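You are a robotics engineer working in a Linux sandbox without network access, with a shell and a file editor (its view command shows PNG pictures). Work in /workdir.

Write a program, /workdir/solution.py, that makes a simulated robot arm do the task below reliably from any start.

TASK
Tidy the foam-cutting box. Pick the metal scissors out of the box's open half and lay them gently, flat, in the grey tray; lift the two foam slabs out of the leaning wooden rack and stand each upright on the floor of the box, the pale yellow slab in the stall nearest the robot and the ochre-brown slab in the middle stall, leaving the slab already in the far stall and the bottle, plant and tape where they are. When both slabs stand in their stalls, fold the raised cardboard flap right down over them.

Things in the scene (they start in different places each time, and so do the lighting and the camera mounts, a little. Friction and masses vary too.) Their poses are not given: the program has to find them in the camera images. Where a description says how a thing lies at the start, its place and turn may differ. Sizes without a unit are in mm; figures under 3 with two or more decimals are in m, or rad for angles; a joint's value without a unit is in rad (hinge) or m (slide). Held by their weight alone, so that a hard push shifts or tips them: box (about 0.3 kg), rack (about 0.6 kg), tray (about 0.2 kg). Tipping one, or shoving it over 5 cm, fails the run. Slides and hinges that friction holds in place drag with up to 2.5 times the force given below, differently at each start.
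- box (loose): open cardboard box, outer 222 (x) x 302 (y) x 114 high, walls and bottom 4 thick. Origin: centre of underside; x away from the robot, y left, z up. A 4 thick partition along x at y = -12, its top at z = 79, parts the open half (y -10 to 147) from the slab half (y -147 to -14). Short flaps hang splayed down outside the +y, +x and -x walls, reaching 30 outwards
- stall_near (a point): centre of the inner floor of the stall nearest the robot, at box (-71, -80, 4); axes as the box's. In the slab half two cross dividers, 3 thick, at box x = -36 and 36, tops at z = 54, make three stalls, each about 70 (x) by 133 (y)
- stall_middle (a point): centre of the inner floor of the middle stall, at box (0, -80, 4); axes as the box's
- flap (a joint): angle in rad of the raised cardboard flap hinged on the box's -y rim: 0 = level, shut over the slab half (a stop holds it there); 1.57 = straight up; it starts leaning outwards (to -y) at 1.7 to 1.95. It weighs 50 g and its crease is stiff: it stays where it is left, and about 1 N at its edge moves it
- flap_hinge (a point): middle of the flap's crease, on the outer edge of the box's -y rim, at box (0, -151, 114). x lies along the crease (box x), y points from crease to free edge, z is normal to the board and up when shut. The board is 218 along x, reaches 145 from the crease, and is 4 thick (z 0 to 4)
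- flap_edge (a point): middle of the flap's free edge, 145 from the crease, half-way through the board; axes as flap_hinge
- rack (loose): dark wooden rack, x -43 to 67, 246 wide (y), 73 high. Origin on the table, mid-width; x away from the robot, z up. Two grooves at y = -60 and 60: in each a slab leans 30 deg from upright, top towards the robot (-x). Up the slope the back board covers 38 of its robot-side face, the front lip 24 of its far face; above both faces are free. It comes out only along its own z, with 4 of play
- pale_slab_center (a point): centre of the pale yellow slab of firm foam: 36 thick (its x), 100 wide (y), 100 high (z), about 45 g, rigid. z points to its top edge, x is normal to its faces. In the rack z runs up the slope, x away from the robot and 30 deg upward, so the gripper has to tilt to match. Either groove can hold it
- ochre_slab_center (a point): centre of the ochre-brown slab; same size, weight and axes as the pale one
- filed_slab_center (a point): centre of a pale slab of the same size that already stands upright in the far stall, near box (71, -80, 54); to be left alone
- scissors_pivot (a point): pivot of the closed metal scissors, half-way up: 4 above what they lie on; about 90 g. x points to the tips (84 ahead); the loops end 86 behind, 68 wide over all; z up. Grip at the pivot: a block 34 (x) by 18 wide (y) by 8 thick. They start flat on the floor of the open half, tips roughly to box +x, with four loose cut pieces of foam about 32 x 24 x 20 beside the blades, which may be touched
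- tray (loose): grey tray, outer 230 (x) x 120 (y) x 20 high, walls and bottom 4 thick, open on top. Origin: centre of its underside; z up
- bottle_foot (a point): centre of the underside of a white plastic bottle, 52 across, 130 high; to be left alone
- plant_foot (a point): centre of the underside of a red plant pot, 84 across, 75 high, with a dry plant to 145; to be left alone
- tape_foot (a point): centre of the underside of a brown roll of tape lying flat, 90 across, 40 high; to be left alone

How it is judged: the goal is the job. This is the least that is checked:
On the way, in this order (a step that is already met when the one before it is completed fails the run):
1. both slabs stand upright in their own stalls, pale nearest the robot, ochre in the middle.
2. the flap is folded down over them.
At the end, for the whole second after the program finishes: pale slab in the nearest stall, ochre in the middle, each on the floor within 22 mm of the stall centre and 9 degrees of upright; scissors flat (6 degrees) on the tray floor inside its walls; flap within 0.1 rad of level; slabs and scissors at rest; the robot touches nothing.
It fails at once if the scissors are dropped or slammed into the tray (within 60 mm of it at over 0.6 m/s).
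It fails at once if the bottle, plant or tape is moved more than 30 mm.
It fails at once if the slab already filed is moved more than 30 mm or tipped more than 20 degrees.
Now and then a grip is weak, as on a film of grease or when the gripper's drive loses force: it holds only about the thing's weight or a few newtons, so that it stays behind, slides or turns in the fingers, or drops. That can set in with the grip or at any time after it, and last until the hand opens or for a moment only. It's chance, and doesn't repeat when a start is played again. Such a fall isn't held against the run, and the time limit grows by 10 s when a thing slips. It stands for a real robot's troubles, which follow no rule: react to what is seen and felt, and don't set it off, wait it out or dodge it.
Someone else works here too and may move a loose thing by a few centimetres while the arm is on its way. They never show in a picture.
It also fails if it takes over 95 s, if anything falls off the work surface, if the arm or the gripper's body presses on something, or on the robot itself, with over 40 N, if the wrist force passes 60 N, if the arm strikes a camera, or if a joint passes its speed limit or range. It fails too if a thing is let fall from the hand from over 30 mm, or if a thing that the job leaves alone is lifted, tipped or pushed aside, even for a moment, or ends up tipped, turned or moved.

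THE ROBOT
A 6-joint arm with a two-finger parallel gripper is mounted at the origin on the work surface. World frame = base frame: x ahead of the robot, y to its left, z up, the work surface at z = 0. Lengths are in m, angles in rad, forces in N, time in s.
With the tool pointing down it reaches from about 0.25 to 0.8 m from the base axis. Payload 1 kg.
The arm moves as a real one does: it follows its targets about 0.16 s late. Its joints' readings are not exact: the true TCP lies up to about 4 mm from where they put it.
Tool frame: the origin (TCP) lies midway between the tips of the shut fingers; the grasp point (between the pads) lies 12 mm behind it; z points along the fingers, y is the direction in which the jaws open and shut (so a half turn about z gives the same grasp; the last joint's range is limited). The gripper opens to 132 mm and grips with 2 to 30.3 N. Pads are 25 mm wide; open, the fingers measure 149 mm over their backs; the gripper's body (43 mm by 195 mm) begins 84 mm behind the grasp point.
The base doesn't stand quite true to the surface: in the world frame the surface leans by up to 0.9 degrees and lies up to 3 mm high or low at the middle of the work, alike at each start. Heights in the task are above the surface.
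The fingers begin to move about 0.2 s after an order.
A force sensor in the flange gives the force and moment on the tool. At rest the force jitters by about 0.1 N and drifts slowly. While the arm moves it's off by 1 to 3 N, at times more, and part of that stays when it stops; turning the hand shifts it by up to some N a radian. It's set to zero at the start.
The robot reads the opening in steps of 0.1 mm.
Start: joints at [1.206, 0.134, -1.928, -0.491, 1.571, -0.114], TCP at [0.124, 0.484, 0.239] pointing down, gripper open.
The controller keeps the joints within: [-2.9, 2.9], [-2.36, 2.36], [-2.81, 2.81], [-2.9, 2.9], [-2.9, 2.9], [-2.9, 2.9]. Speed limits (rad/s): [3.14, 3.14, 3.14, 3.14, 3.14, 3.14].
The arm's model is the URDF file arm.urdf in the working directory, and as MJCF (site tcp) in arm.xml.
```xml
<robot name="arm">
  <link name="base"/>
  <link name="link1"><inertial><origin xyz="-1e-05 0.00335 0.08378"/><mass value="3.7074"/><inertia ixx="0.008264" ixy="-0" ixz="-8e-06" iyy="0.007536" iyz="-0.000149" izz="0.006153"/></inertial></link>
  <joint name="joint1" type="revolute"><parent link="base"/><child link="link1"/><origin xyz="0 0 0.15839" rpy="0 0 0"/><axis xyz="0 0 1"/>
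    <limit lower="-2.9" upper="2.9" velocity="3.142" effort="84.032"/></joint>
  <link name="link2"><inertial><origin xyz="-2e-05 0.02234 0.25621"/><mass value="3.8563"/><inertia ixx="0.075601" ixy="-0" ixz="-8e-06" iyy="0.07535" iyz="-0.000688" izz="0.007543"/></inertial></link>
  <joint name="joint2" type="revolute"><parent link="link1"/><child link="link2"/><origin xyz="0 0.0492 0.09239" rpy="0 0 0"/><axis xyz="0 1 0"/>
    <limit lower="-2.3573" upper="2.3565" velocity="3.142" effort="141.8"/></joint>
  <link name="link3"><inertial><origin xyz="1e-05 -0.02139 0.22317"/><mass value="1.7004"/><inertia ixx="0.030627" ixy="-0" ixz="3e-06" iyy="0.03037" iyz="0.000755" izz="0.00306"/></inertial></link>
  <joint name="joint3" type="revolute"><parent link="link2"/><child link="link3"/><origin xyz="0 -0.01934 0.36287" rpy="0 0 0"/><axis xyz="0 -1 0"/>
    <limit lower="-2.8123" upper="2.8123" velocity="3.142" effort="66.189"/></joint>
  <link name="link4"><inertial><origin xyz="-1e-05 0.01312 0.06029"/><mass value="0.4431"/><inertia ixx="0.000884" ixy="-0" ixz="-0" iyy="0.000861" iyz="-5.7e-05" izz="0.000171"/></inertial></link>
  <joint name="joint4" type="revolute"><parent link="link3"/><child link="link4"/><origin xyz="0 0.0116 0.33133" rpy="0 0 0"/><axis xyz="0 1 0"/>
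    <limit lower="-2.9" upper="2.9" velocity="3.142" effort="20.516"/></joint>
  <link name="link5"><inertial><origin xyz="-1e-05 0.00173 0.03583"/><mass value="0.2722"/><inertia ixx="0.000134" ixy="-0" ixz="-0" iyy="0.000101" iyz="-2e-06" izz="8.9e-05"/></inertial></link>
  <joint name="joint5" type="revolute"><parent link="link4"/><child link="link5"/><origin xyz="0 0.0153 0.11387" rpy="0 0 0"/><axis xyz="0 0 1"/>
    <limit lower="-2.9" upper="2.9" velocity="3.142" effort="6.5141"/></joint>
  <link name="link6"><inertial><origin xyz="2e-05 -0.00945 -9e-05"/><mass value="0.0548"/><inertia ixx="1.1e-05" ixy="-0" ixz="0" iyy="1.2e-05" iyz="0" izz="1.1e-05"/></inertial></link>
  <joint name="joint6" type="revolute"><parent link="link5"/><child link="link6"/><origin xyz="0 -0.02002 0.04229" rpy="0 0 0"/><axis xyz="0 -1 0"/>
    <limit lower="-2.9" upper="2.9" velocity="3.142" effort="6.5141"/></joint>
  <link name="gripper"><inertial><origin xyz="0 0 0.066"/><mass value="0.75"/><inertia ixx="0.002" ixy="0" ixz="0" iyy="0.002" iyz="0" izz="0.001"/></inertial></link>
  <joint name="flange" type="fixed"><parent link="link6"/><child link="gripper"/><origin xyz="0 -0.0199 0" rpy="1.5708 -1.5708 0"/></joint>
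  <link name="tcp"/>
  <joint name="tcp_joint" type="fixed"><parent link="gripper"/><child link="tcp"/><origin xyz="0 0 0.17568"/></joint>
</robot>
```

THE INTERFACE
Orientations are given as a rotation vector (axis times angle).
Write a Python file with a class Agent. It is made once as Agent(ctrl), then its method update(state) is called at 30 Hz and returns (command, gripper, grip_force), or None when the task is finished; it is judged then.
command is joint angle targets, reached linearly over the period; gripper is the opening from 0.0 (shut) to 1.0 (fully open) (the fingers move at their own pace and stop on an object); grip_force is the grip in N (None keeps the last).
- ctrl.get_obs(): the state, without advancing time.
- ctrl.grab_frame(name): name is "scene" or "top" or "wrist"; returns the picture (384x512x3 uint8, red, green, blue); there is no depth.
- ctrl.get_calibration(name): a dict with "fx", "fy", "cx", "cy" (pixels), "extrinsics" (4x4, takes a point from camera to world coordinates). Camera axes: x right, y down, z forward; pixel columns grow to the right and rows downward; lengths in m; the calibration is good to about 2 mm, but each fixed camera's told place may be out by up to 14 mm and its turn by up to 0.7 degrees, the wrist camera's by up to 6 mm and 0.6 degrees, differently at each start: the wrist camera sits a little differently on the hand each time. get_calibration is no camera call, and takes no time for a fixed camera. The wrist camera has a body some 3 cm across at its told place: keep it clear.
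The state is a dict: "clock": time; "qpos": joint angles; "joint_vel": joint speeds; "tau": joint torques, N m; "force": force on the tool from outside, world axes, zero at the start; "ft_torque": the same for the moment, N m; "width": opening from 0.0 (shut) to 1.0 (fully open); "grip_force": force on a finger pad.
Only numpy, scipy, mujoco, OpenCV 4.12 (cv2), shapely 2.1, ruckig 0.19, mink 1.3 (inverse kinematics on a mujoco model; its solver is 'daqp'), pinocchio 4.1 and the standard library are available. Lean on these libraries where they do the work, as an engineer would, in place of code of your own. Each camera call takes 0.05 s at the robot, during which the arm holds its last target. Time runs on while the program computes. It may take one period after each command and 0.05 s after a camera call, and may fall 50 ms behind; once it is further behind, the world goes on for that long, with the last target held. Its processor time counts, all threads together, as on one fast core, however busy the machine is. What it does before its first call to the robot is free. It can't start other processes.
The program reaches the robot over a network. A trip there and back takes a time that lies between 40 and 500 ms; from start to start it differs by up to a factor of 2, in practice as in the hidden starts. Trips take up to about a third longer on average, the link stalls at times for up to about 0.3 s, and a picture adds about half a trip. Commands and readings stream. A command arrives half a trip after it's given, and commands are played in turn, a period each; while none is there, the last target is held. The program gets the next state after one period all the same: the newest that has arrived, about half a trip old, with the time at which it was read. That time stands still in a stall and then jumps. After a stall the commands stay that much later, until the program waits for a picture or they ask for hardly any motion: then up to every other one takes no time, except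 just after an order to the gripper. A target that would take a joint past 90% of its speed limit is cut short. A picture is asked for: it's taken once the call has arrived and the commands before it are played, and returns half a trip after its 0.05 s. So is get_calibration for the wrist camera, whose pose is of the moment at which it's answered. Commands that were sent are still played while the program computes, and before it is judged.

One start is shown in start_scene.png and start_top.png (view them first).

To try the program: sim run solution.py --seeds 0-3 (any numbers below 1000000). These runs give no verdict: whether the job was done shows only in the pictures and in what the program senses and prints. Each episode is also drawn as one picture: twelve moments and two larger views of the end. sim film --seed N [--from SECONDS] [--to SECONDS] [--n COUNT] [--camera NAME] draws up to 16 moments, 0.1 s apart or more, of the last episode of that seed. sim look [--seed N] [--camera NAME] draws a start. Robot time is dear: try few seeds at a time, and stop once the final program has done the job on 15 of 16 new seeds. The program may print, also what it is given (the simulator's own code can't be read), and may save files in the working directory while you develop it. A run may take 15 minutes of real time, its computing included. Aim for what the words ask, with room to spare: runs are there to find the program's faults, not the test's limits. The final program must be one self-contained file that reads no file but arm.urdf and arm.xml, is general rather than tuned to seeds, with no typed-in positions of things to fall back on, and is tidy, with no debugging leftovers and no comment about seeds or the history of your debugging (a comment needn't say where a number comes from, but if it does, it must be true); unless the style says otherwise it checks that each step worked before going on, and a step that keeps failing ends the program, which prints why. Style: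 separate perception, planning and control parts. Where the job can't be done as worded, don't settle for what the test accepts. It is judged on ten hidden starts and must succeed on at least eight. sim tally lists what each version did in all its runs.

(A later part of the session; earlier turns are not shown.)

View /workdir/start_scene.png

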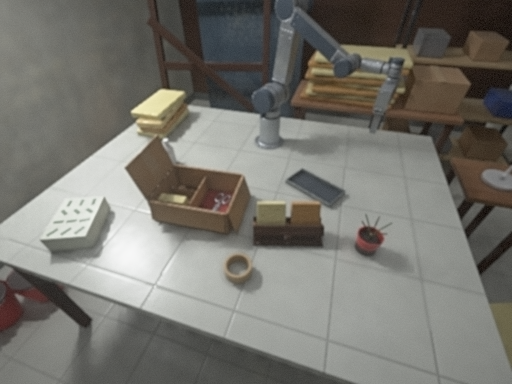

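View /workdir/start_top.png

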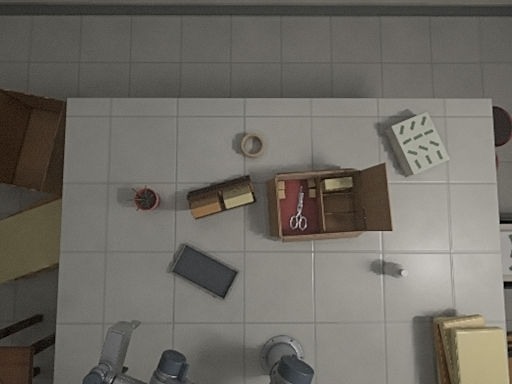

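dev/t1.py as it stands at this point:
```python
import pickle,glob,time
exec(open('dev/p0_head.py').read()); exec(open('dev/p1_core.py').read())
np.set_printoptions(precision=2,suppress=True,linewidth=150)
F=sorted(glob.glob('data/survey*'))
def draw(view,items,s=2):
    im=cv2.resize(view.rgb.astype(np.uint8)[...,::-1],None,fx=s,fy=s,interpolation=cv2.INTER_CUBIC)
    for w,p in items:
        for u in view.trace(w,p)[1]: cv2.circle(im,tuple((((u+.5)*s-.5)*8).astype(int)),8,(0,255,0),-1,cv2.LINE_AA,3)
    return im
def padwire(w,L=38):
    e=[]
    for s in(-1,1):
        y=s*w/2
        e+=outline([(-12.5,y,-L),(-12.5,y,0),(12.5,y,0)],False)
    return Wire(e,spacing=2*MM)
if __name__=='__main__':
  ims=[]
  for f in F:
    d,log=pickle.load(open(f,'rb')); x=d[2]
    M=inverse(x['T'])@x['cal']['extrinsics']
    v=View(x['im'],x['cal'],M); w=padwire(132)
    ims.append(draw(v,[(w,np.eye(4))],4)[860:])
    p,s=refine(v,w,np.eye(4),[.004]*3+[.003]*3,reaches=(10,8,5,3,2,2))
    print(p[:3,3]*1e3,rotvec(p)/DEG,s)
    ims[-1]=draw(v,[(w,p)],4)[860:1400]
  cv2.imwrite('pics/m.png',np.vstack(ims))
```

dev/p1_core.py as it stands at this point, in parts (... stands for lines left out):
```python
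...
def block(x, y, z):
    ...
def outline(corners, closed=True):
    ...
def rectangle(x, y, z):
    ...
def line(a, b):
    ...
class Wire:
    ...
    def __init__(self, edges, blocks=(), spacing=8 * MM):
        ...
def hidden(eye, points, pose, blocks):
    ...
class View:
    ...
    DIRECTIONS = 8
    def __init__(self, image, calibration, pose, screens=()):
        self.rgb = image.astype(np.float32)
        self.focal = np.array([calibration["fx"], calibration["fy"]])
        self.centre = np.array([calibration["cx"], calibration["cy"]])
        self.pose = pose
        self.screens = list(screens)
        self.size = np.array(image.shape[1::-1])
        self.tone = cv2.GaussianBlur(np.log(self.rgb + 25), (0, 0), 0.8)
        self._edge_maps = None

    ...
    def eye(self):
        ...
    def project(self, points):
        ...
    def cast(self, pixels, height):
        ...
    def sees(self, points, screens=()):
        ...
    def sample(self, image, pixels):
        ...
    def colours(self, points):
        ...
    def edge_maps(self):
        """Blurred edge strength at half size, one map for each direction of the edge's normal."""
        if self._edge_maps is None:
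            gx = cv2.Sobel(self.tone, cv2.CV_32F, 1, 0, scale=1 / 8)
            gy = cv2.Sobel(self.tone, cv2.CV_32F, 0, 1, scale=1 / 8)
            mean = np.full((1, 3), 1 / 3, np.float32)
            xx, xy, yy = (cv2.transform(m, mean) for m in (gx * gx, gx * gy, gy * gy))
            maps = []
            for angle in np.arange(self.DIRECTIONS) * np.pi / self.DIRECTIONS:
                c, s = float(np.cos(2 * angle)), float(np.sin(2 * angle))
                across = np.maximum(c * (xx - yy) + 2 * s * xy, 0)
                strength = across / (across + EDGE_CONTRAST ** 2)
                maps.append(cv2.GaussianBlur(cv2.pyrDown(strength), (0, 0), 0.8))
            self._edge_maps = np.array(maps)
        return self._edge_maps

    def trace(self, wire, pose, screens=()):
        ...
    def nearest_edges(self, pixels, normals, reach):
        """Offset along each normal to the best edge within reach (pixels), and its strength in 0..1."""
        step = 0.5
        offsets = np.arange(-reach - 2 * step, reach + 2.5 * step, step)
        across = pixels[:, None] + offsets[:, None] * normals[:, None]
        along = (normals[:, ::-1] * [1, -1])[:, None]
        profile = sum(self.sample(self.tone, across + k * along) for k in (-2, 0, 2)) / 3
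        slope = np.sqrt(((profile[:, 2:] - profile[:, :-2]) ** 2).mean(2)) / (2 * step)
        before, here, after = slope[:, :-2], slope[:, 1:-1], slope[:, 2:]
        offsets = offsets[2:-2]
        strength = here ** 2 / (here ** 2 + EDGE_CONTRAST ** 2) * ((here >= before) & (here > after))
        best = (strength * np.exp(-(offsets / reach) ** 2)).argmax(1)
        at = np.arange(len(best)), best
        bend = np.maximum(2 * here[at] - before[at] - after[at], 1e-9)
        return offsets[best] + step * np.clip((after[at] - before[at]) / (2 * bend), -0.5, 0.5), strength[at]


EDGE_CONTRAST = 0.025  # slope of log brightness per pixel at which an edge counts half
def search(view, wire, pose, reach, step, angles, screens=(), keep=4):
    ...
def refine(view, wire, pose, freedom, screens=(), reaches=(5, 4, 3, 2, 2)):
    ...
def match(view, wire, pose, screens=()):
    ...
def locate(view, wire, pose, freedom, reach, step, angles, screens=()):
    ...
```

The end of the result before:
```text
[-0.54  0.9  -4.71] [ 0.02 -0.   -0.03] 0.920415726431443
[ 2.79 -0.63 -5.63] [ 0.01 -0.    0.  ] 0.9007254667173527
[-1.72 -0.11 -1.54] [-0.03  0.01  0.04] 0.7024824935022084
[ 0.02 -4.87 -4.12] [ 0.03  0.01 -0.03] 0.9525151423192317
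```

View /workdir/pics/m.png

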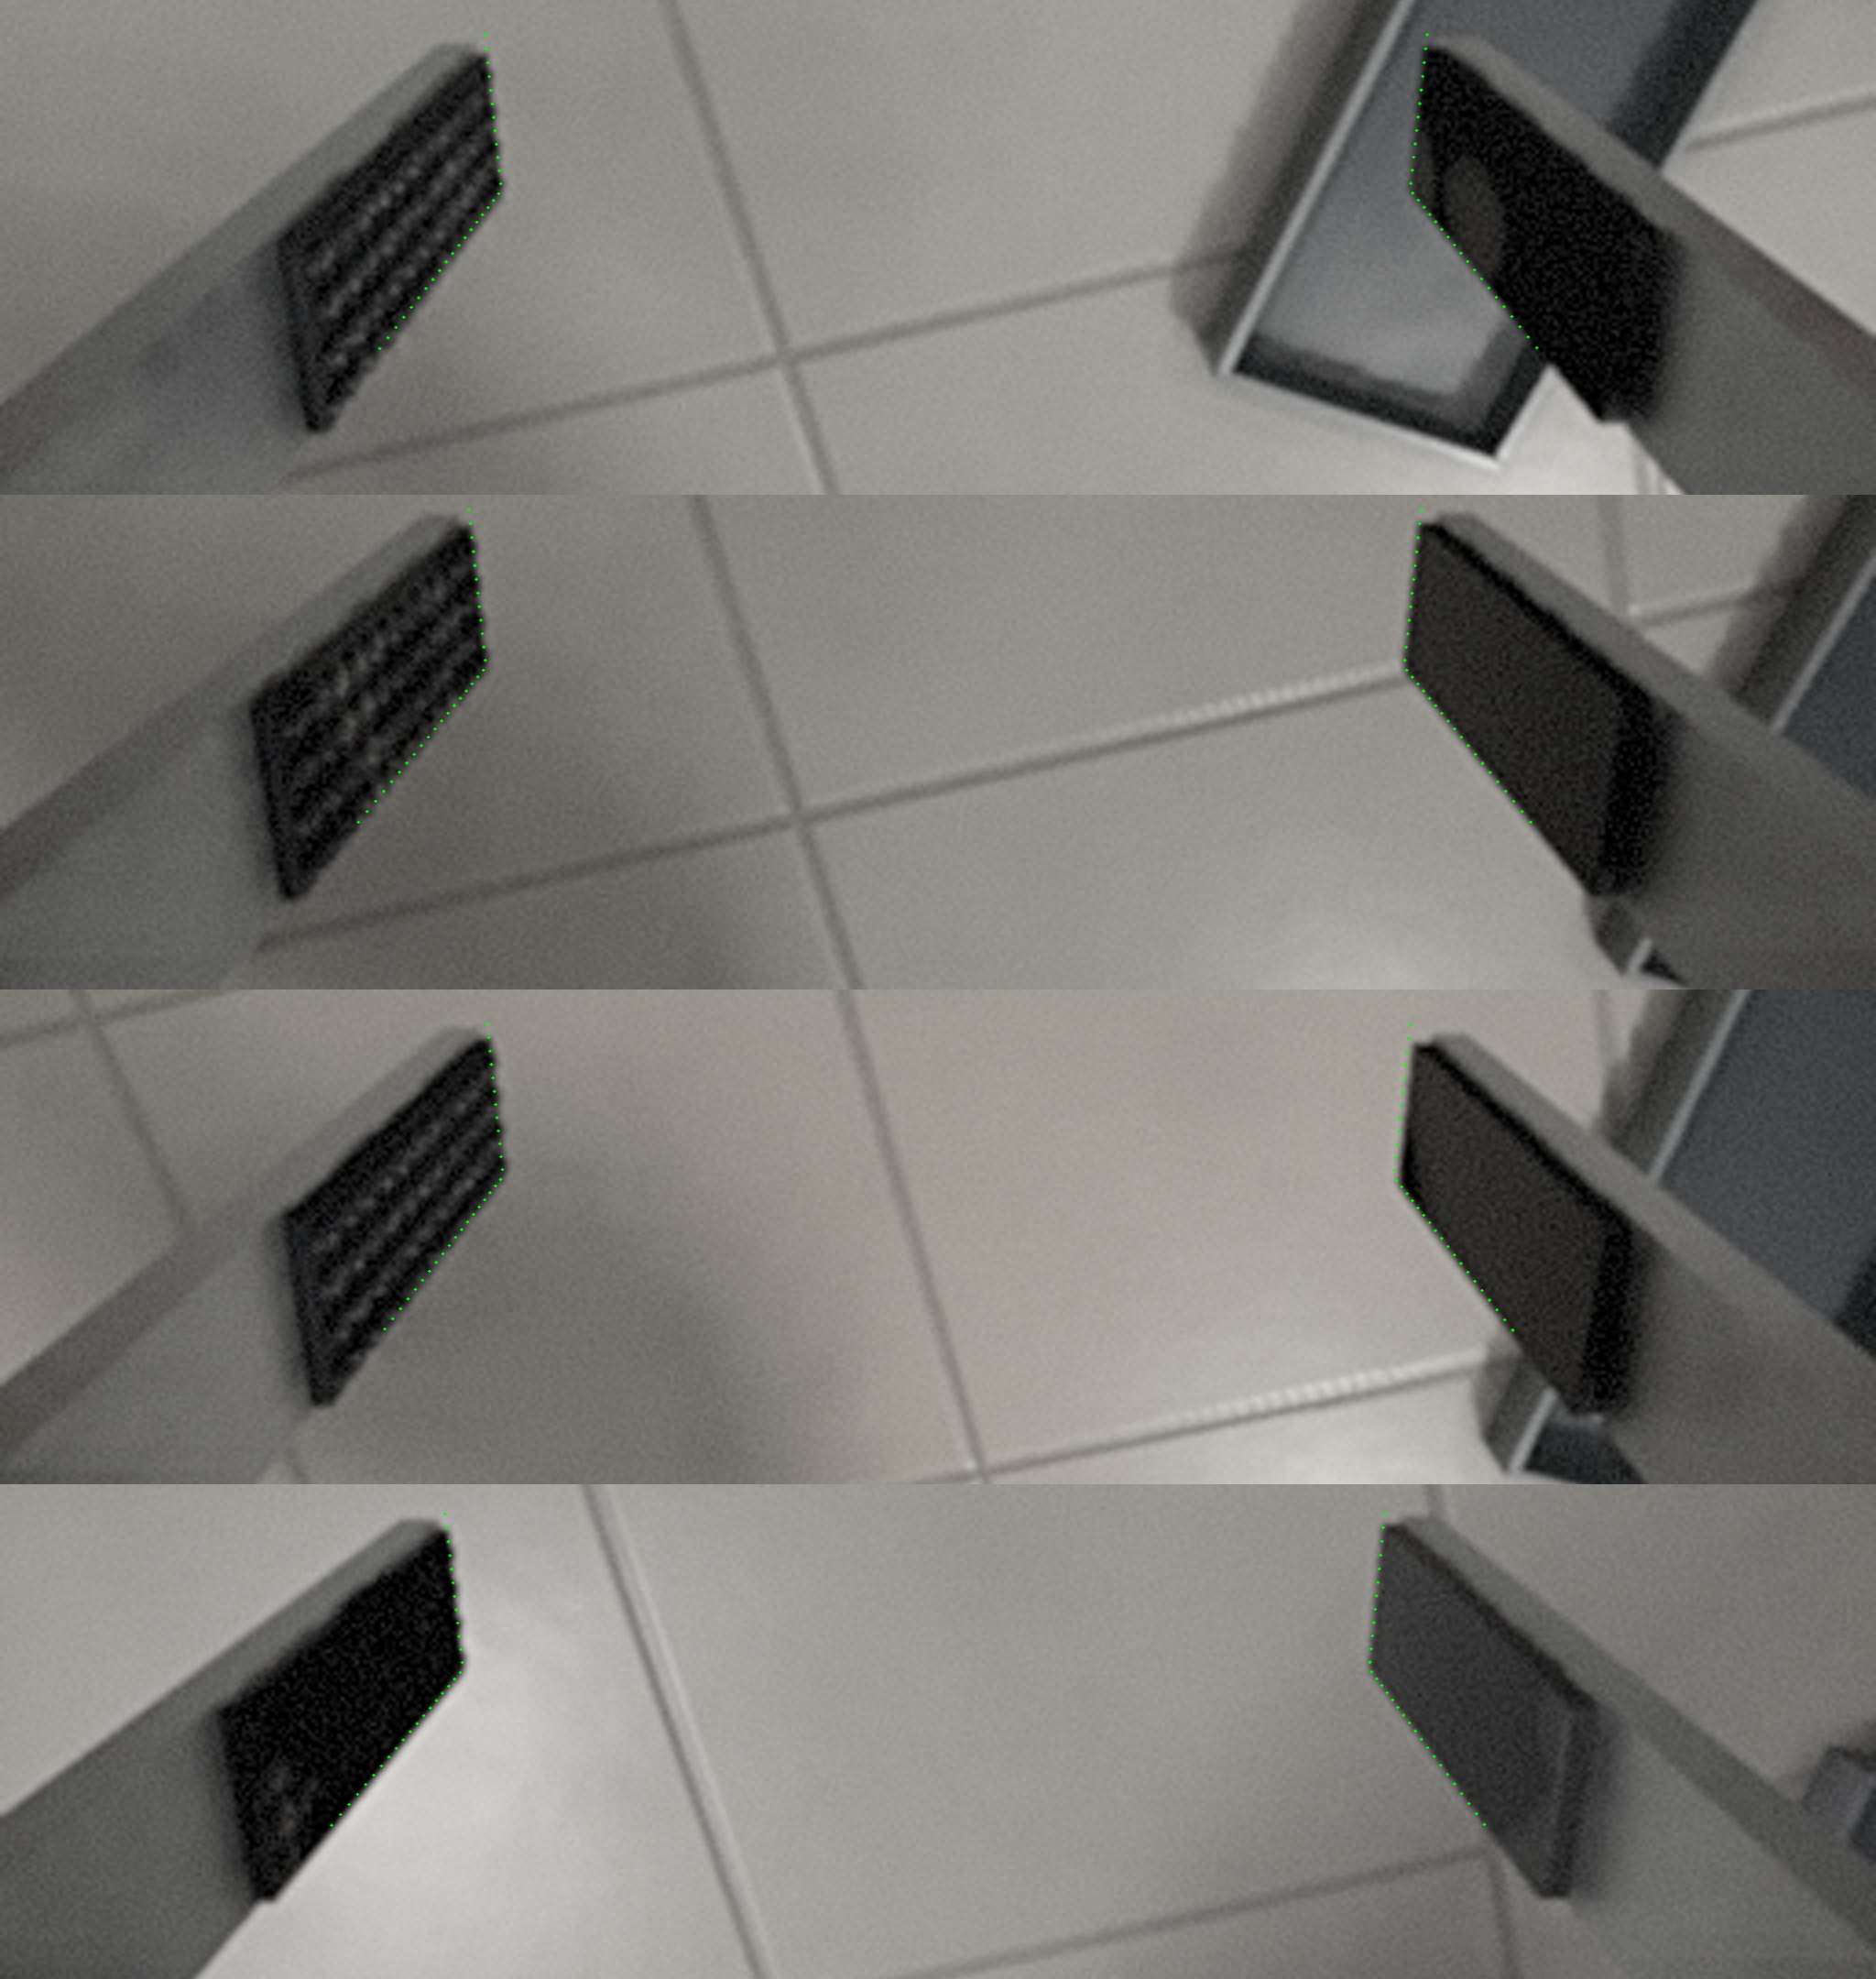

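```bash
cd /workdir; python - <<'E'
s=open('dev/p1_core.py').read()
s=s.replace("self.tone = cv2.GaussianBlur(np.log(self.rgb + 25), (0, 0), 0.8)","self.smooth = cv2.GaussianBlur(self.rgb, (0, 0), 0.8) + 25")
s=s.replace("""            gx = cv2.Sobel(self.tone, cv2.CV_32F, 1, 0, scale=1 / 8)
            gy = cv2.Sobel(self.tone, cv2.CV_32F, 0, 1, scale=1 / 8)
""","""            gx = cv2.Sobel(self.smooth, cv2.CV_32F, 1, 0, scale=1 / 8) / self.smooth
            gy = cv2.Sobel(self.smooth, cv2.CV_32F, 0, 1, scale=1 / 8) / self.smooth
""")
s=s.replace("""self.sample(self.tone, across + k * along) for k in (-2, 0, 2)) / 3
""","""self.sample(self.smooth, across + k * along) for k in (-2, 0, 2))
        profile /= profile.mean(1, keepdims=True)
""")
open('dev/p1_core.py','w').write(s)
E
cat > dev/t2.py <<'E'
exec(open('dev/t1.py').read().split("if __name__")[0])
walls=[block((-111,-107),(-151,151),(0,114)),block((107,111),(-151,151),(0,114)),block((-111,111),(147,151),(0,114)),block((-111,111),(-151,-147),(0,114)),block((-107,107),(-14,-10),(0,79)),block((53,89),(-130,-30),(4,104))]
e=rectangle((-107,107),(-147,147),114)+outline([(-111,-151,114),(-111,151,114),(111,151,114),(111,-151,114)],False)+rectangle((-107,107),(-10,147),4)+line((-107,-10,79),(107,-10,79))+line((-107,-14,79),(107,-14,79))
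for x in(-107,107): e+=line((x,147,4),(x,147,114))+line((x,-10,4),(x,-10,79))
BOX=Wire(e,walls)
def grip(w):
    return [block((-13,13),sorted((s*w/2,s*(w/2+9))),(-100,0)) for s in(-1,1)]+[block((-22,22),(-98,98),(-150,-96))]
G=[((0.518,-0.1701),-0.113),((0.545,-0.1864),0.1286),((0.5973,-0.1325),-0.04),((0.6113,-0.155),0.0807)]
ims=[]
for f,(c,y) in zip(F,G):
    d,log=pickle.load(open(f,'rb')); x=d[2]
    M=inverse(x['T'])@x['cal']['extrinsics']
    row=[];print()
    for i in (2,4,6,10):
        x=d[i];v=View(x['im'],x['cal'],M); w=padwire(x['st']['width']*132,50)
        p,s=refine(v,w,np.eye(4) if i==2 else p0,[.004]*3+[.003]*3,reaches=(10,8,5,3,2,2) if i==2 else (3,2,2))
        if i==2:p0=p
        print('pad',p[:3,3]*1e3,round(s,2))
    for i in (6,9,10):
        x=d[i]; v=View(x['im'],x['cal'],x['T']@inverse(p0)@M,[(x['T'],grip(x['st']['width']*132))])
        t=time.time()
        p,s=locate(v,BOX,shift(*c,0)@turn(z=y),[.01,.01,.004,.01,.01,.05],.04,.004,np.arange(-6,6.1,1.5)*DEG)
        print(x['tag'],p[:3,3]*1e3,rotvec(p)/DEG,round(s,2),round(time.time()-t,2))
        row.append(draw(v,[(BOX,p)],1.5))
    ims.append(np.hstack(row))
cv2.imwrite('pics/m.png',np.vstack(ims[:3]))
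E
python dev/t2.py
```

View /workdir/pics/m.png

```text

pad [ 1.04 -0.51 -1.19] 0.78
pad [ 2.68 -0.22  0.59] 0.68
pad [ 2.93  0.37 -0.69] 0.56
pad [-0.2  -0.36 -1.32] 0.43
stall [ 517.05 -190.54    0.98] [-0.19 -0.16 -7.66] 0.71 0.77
box [ 511.39 -185.42    2.56] [ 0.19  0.33 -7.72] 0.67 0.11
sc [ 510.46 -186.43    2.07] [ 0.24  0.56 -7.69] 0.79 0.27

pad [ 2.48 -0.59 -5.19] 0.94
pad [ 2.99 -0.51 -6.09] 0.94
pad [ 2.36 -0.41 -5.19] 0.72
pad [ 2.77 -0.65 -5.09] 0.8
stall [ 585.85 -158.81    2.74] [-0.39  0.01  1.3 ] 0.42 0.38
box [ 546.85 -155.87   -0.73] [-0.   -0.81  0.99] 0.47 0.11
sc [ 547.41 -156.95   -1.62] [0.15 0.08 1.4 ] 0.56 0.15

pad [-2.21 -0.06 -1.36] 0.82
pad [-1.69  0.02 -3.6 ] 0.89
pad [-2.74  0.21 -1.34] 0.74
pad [-2.31  0.1  -1.92] 0.74
stall [ 589.14 -150.87    2.73] [-0.05 -0.19 -6.79] 0.75 0.1
box [ 587.09 -150.64   -0.42] [-0.4   0.06 -6.85] 0.7 0.17
sc [ 585.96 -150.27    0.35] [-0.48  0.29 -6.88] 0.68 0.29

pad [-0.33 -4.75 -3.66] 0.95
pad [ 0.32 -4.67 -4.37] 0.95
pad [ 0.17 -4.54 -3.9 ] 0.85
pad [ 0.29 -4.59 -3.39] 0.78
stall [ 626.37 -196.48    1.93] [ 0.02 -0.23  7.02] 0.34 0.3
box [ 652.47 -197.32    1.44] [-0.01  0.06 10.2 ] 0.32 0.1
sc [ 587.09 -167.11   -0.6 ] [ 0.21 -0.18 10.67] 0.24 0.27
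```

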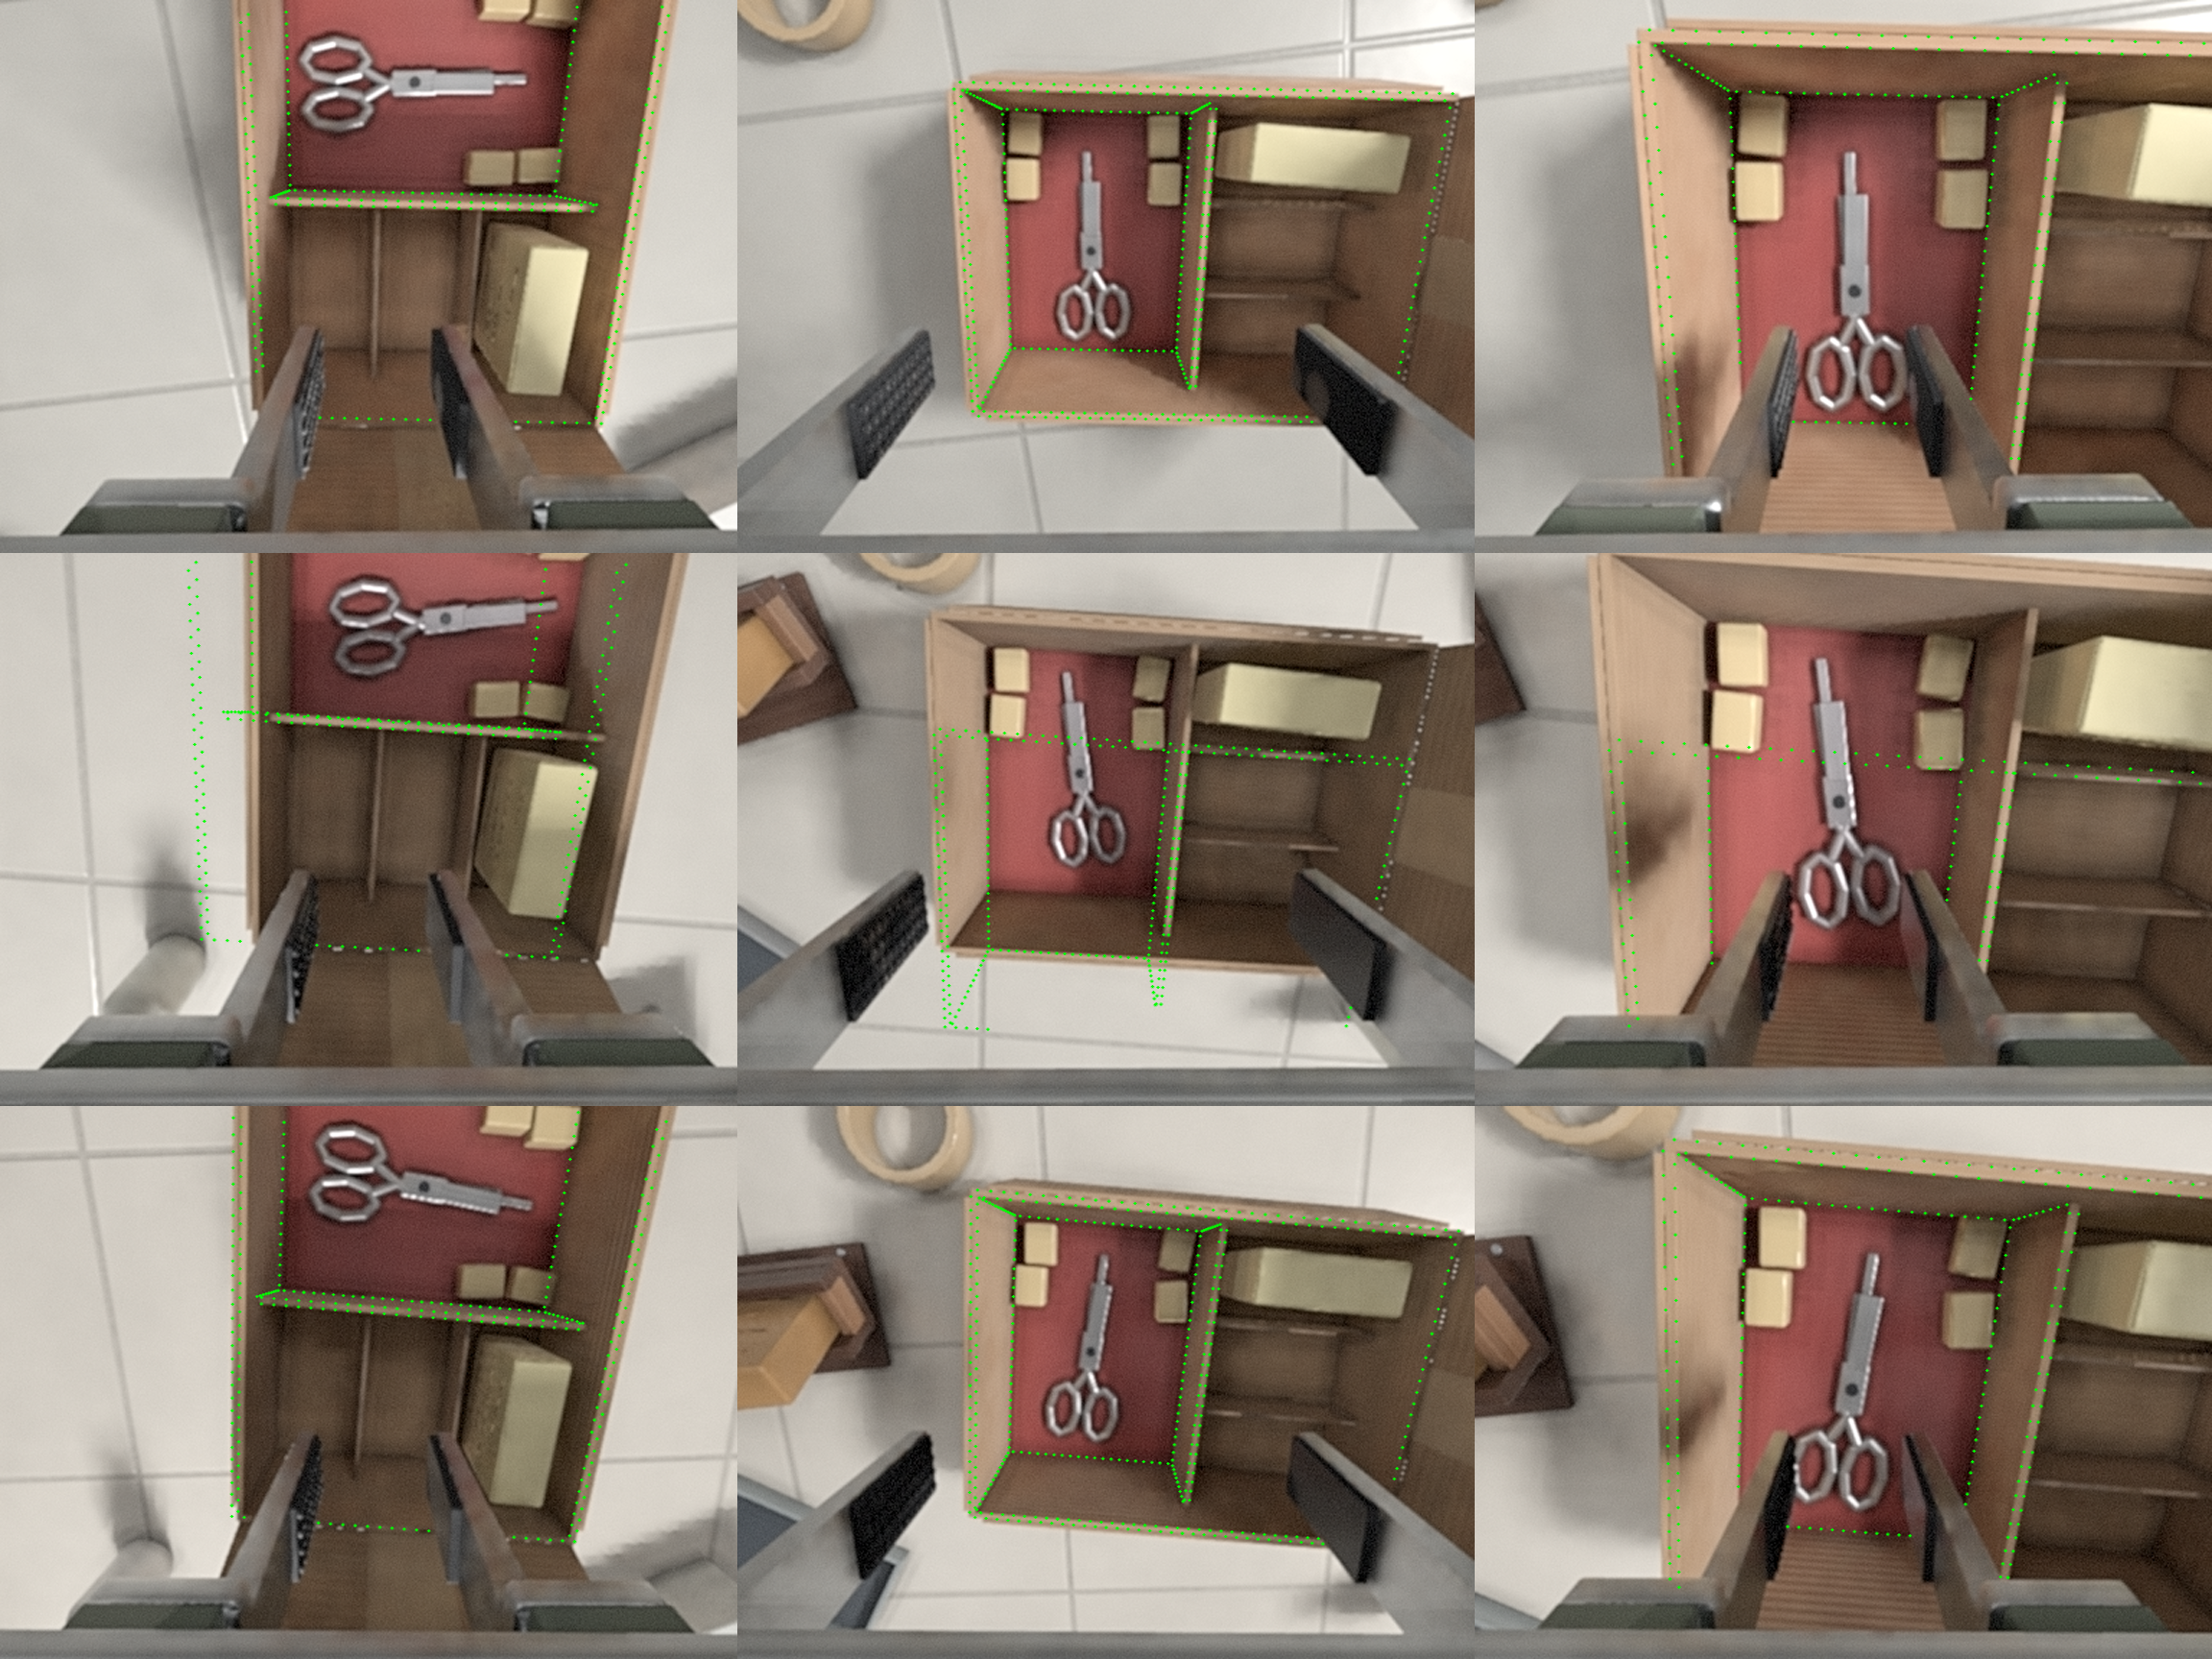

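```bash
cd /workdir; sed -i 's/G=\[.*/G=[((0.518,-0.1701),-0.113),((0.6113,-0.155),0.0807),((0.5973,-0.1325),-0.04),((0.545,-0.1864),0.1286)]/' dev/t2.py
cat > dev/t3.py <<'E'
exec(open('dev/t2.py').read().split("ims=[]")[0])
def padwire(w,hw=11,L=52,yo=0,t=3):
    e=[]
    for s in(-1,1):
        y=s*(w/2+yo)
        e+=outline([(-hw,y,-L),(-hw,y,0),(hw,y,0)],False)+line((hw,y+s*t,-3),(hw,y+s*t,-L))
    return Wire(e,spacing=2.5*MM)
def fitpads(v,w):
    c=sorted([(match(v,w,shift(*np.array(o)*MM)),o) for o in product(np.arange(-6,6.1,1.5),np.arange(-6,6.1,1.5),(-6,-2,2,6))])[::-1]
    return max([refine(v,w,shift(*np.array(o)*MM),[.004]*3+[.004]*3,reaches=(3,2,2,2)) for _,o in c[:4]],key=lambda f:f[1])
ims=[];rect=[]
for f,(c,y) in zip(F,G):
    d,log=pickle.load(open(f,'rb')); x=d[2]
    M=inverse(x['T'])@x['cal']['extrinsics']
    print()
    for i in (2,3,9,4):
        x=d[i];v=View(x['im'],x['cal'],M); w=padwire(x['st']['width']*132)
        t=time.time();p,s=fitpads(v,w)
        if i==2:p0=p; ims.append(draw(v,[(w,p)],4)[860:1400,200:1900])
        print('pad',p[:3,3]*1e3,rotvec(p)/DEG,round(s,2),round(time.time()-t,2))
    for i in (6,9,10):
        x=d[i]; v=View(x['im'],x['cal'],x['T']@inverse(p0)@M,[(x['T'],grip(x['st']['width']*132))])
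        p,s=locate(v,BOX,shift(*c,0)@turn(z=y),[.01,.01,.004,.01,.01,.05],.04,.004,np.arange(-6,6.1,1.5)*DEG)
        print(x['tag'],p[:3,3]*1e3,rotvec(p)/DEG,round(s,2))
    gx,gy=np.meshgrid(np.arange(-110,110,.25),np.arange(130,10,-.25))
    rect.append(v.sample(v.rgb,v.project(apply(p,np.dstack([gx,gy,gx*0+11])*MM))).astype(np.uint8)[...,::-1].copy())
    for k in range(0,880,40): cv2.line(rect[-1],(k,0),(k,480),(0,255,0) if k==440 else (0,120,0),1)
    for k in range(0,480,40): cv2.line(rect[-1],(0,k),(880,k),(0,255,0) if k==240 else (0,120,0),1)
cv2.imwrite('pics/m.png',np.vstack(ims))
cv2.imwrite('pics/m2.png',np.vstack([np.hstack(rect[:2]),np.hstack(rect[2:])]))
E
python dev/t3.py
```

View /workdir/pics/m.png

View /workdir/pics/m2.png

```text

pad [-2.4   1.39 -3.1 ] [ 0.02 -0.01 -0.  ] 0.71 0.54
pad [-2.49  1.42 -3.68] [ 0.08  0.   -0.06] 0.8 0.22
pad [-2.79  1.22 -4.46] [ 0.1  -0.01 -0.09] 0.83 0.22
pad [-2.16  1.24 -4.9 ] [ 0.05 -0.01 -0.01] 0.77 0.21
stall [ 514.27 -186.26    0.53] [ 0.13  0.37 -7.42] 0.74
box [ 515.12 -183.93    1.  ] [ 0.13  0.28 -7.7 ] 0.67
sc [ 514.11 -184.78    1.13] [ 0.    0.48 -7.71] 0.77

pad [ 3.39 -2.72 -7.59] [ 0.01 -0.01  0.  ] 0.69 0.13
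pad [ 3.34 -2.76 -0.27] [ 0.02  0.   -0.02] 0.71 0.17
pad [ 6.02  0.24 -7.31] [ 0.01 -0.03 -0.  ] 0.68 0.15
pad [ 1.03 -0.31 -5.3 ] [ 0.04 -0.02 -0.  ] 0.8 0.14
stall [ 615.86 -158.78   -0.94] [-0.32 -0.14  1.27] 0.77
box [ 611.21 -156.61    0.92] [-0.06  0.26  1.23] 0.69
sc [ 610.02 -156.27   -0.34] [-0.06  0.43  1.22] 0.65

pad [-3.97  0.37 -1.9 ] [-0.05 -0.01  0.05] 0.8 0.19
pad [-3.9   0.29 -2.1 ] [-0.09  0.    0.09] 0.87 0.17
pad [-3.95  0.12 -1.69] [-0.07  0.    0.07] 0.88 0.17
pad [-3.19 -0.03 -4.03] [-0.05  0.02  0.02] 0.72 0.19
stall [ 588.77 -149.02    2.22] [-0.03 -0.17 -6.81] 0.75
box [ 588.96 -150.29   -1.01] [-0.38  0.04 -6.86] 0.7
sc [ 587.81 -150.09   -1.02] [-0.28  0.3  -6.86] 0.68

pad [-1.81 -4.73 -3.7 ] [ 0.08  0.01 -0.08] 0.8 0.17
pad [-1.91 -4.69 -3.8 ] [ 0.07  0.01 -0.07] 0.77 0.15
pad [-1.83 -4.66 -3.42] [ 0.06  0.   -0.06] 0.71 0.16
pad [-1.28 -4.63 -4.17] [ 0.    0.01 -0.01] 0.81 0.15
stall [ 556.12 -216.02   -0.5 ] [-0.17  0.48  7.24] 0.66
box [ 554.29 -215.51   -0.29] [-0.03  0.79  7.26] 0.7
sc [ 552.97 -214.88    3.48] [-0.95  0.44  7.17] 0.65
```

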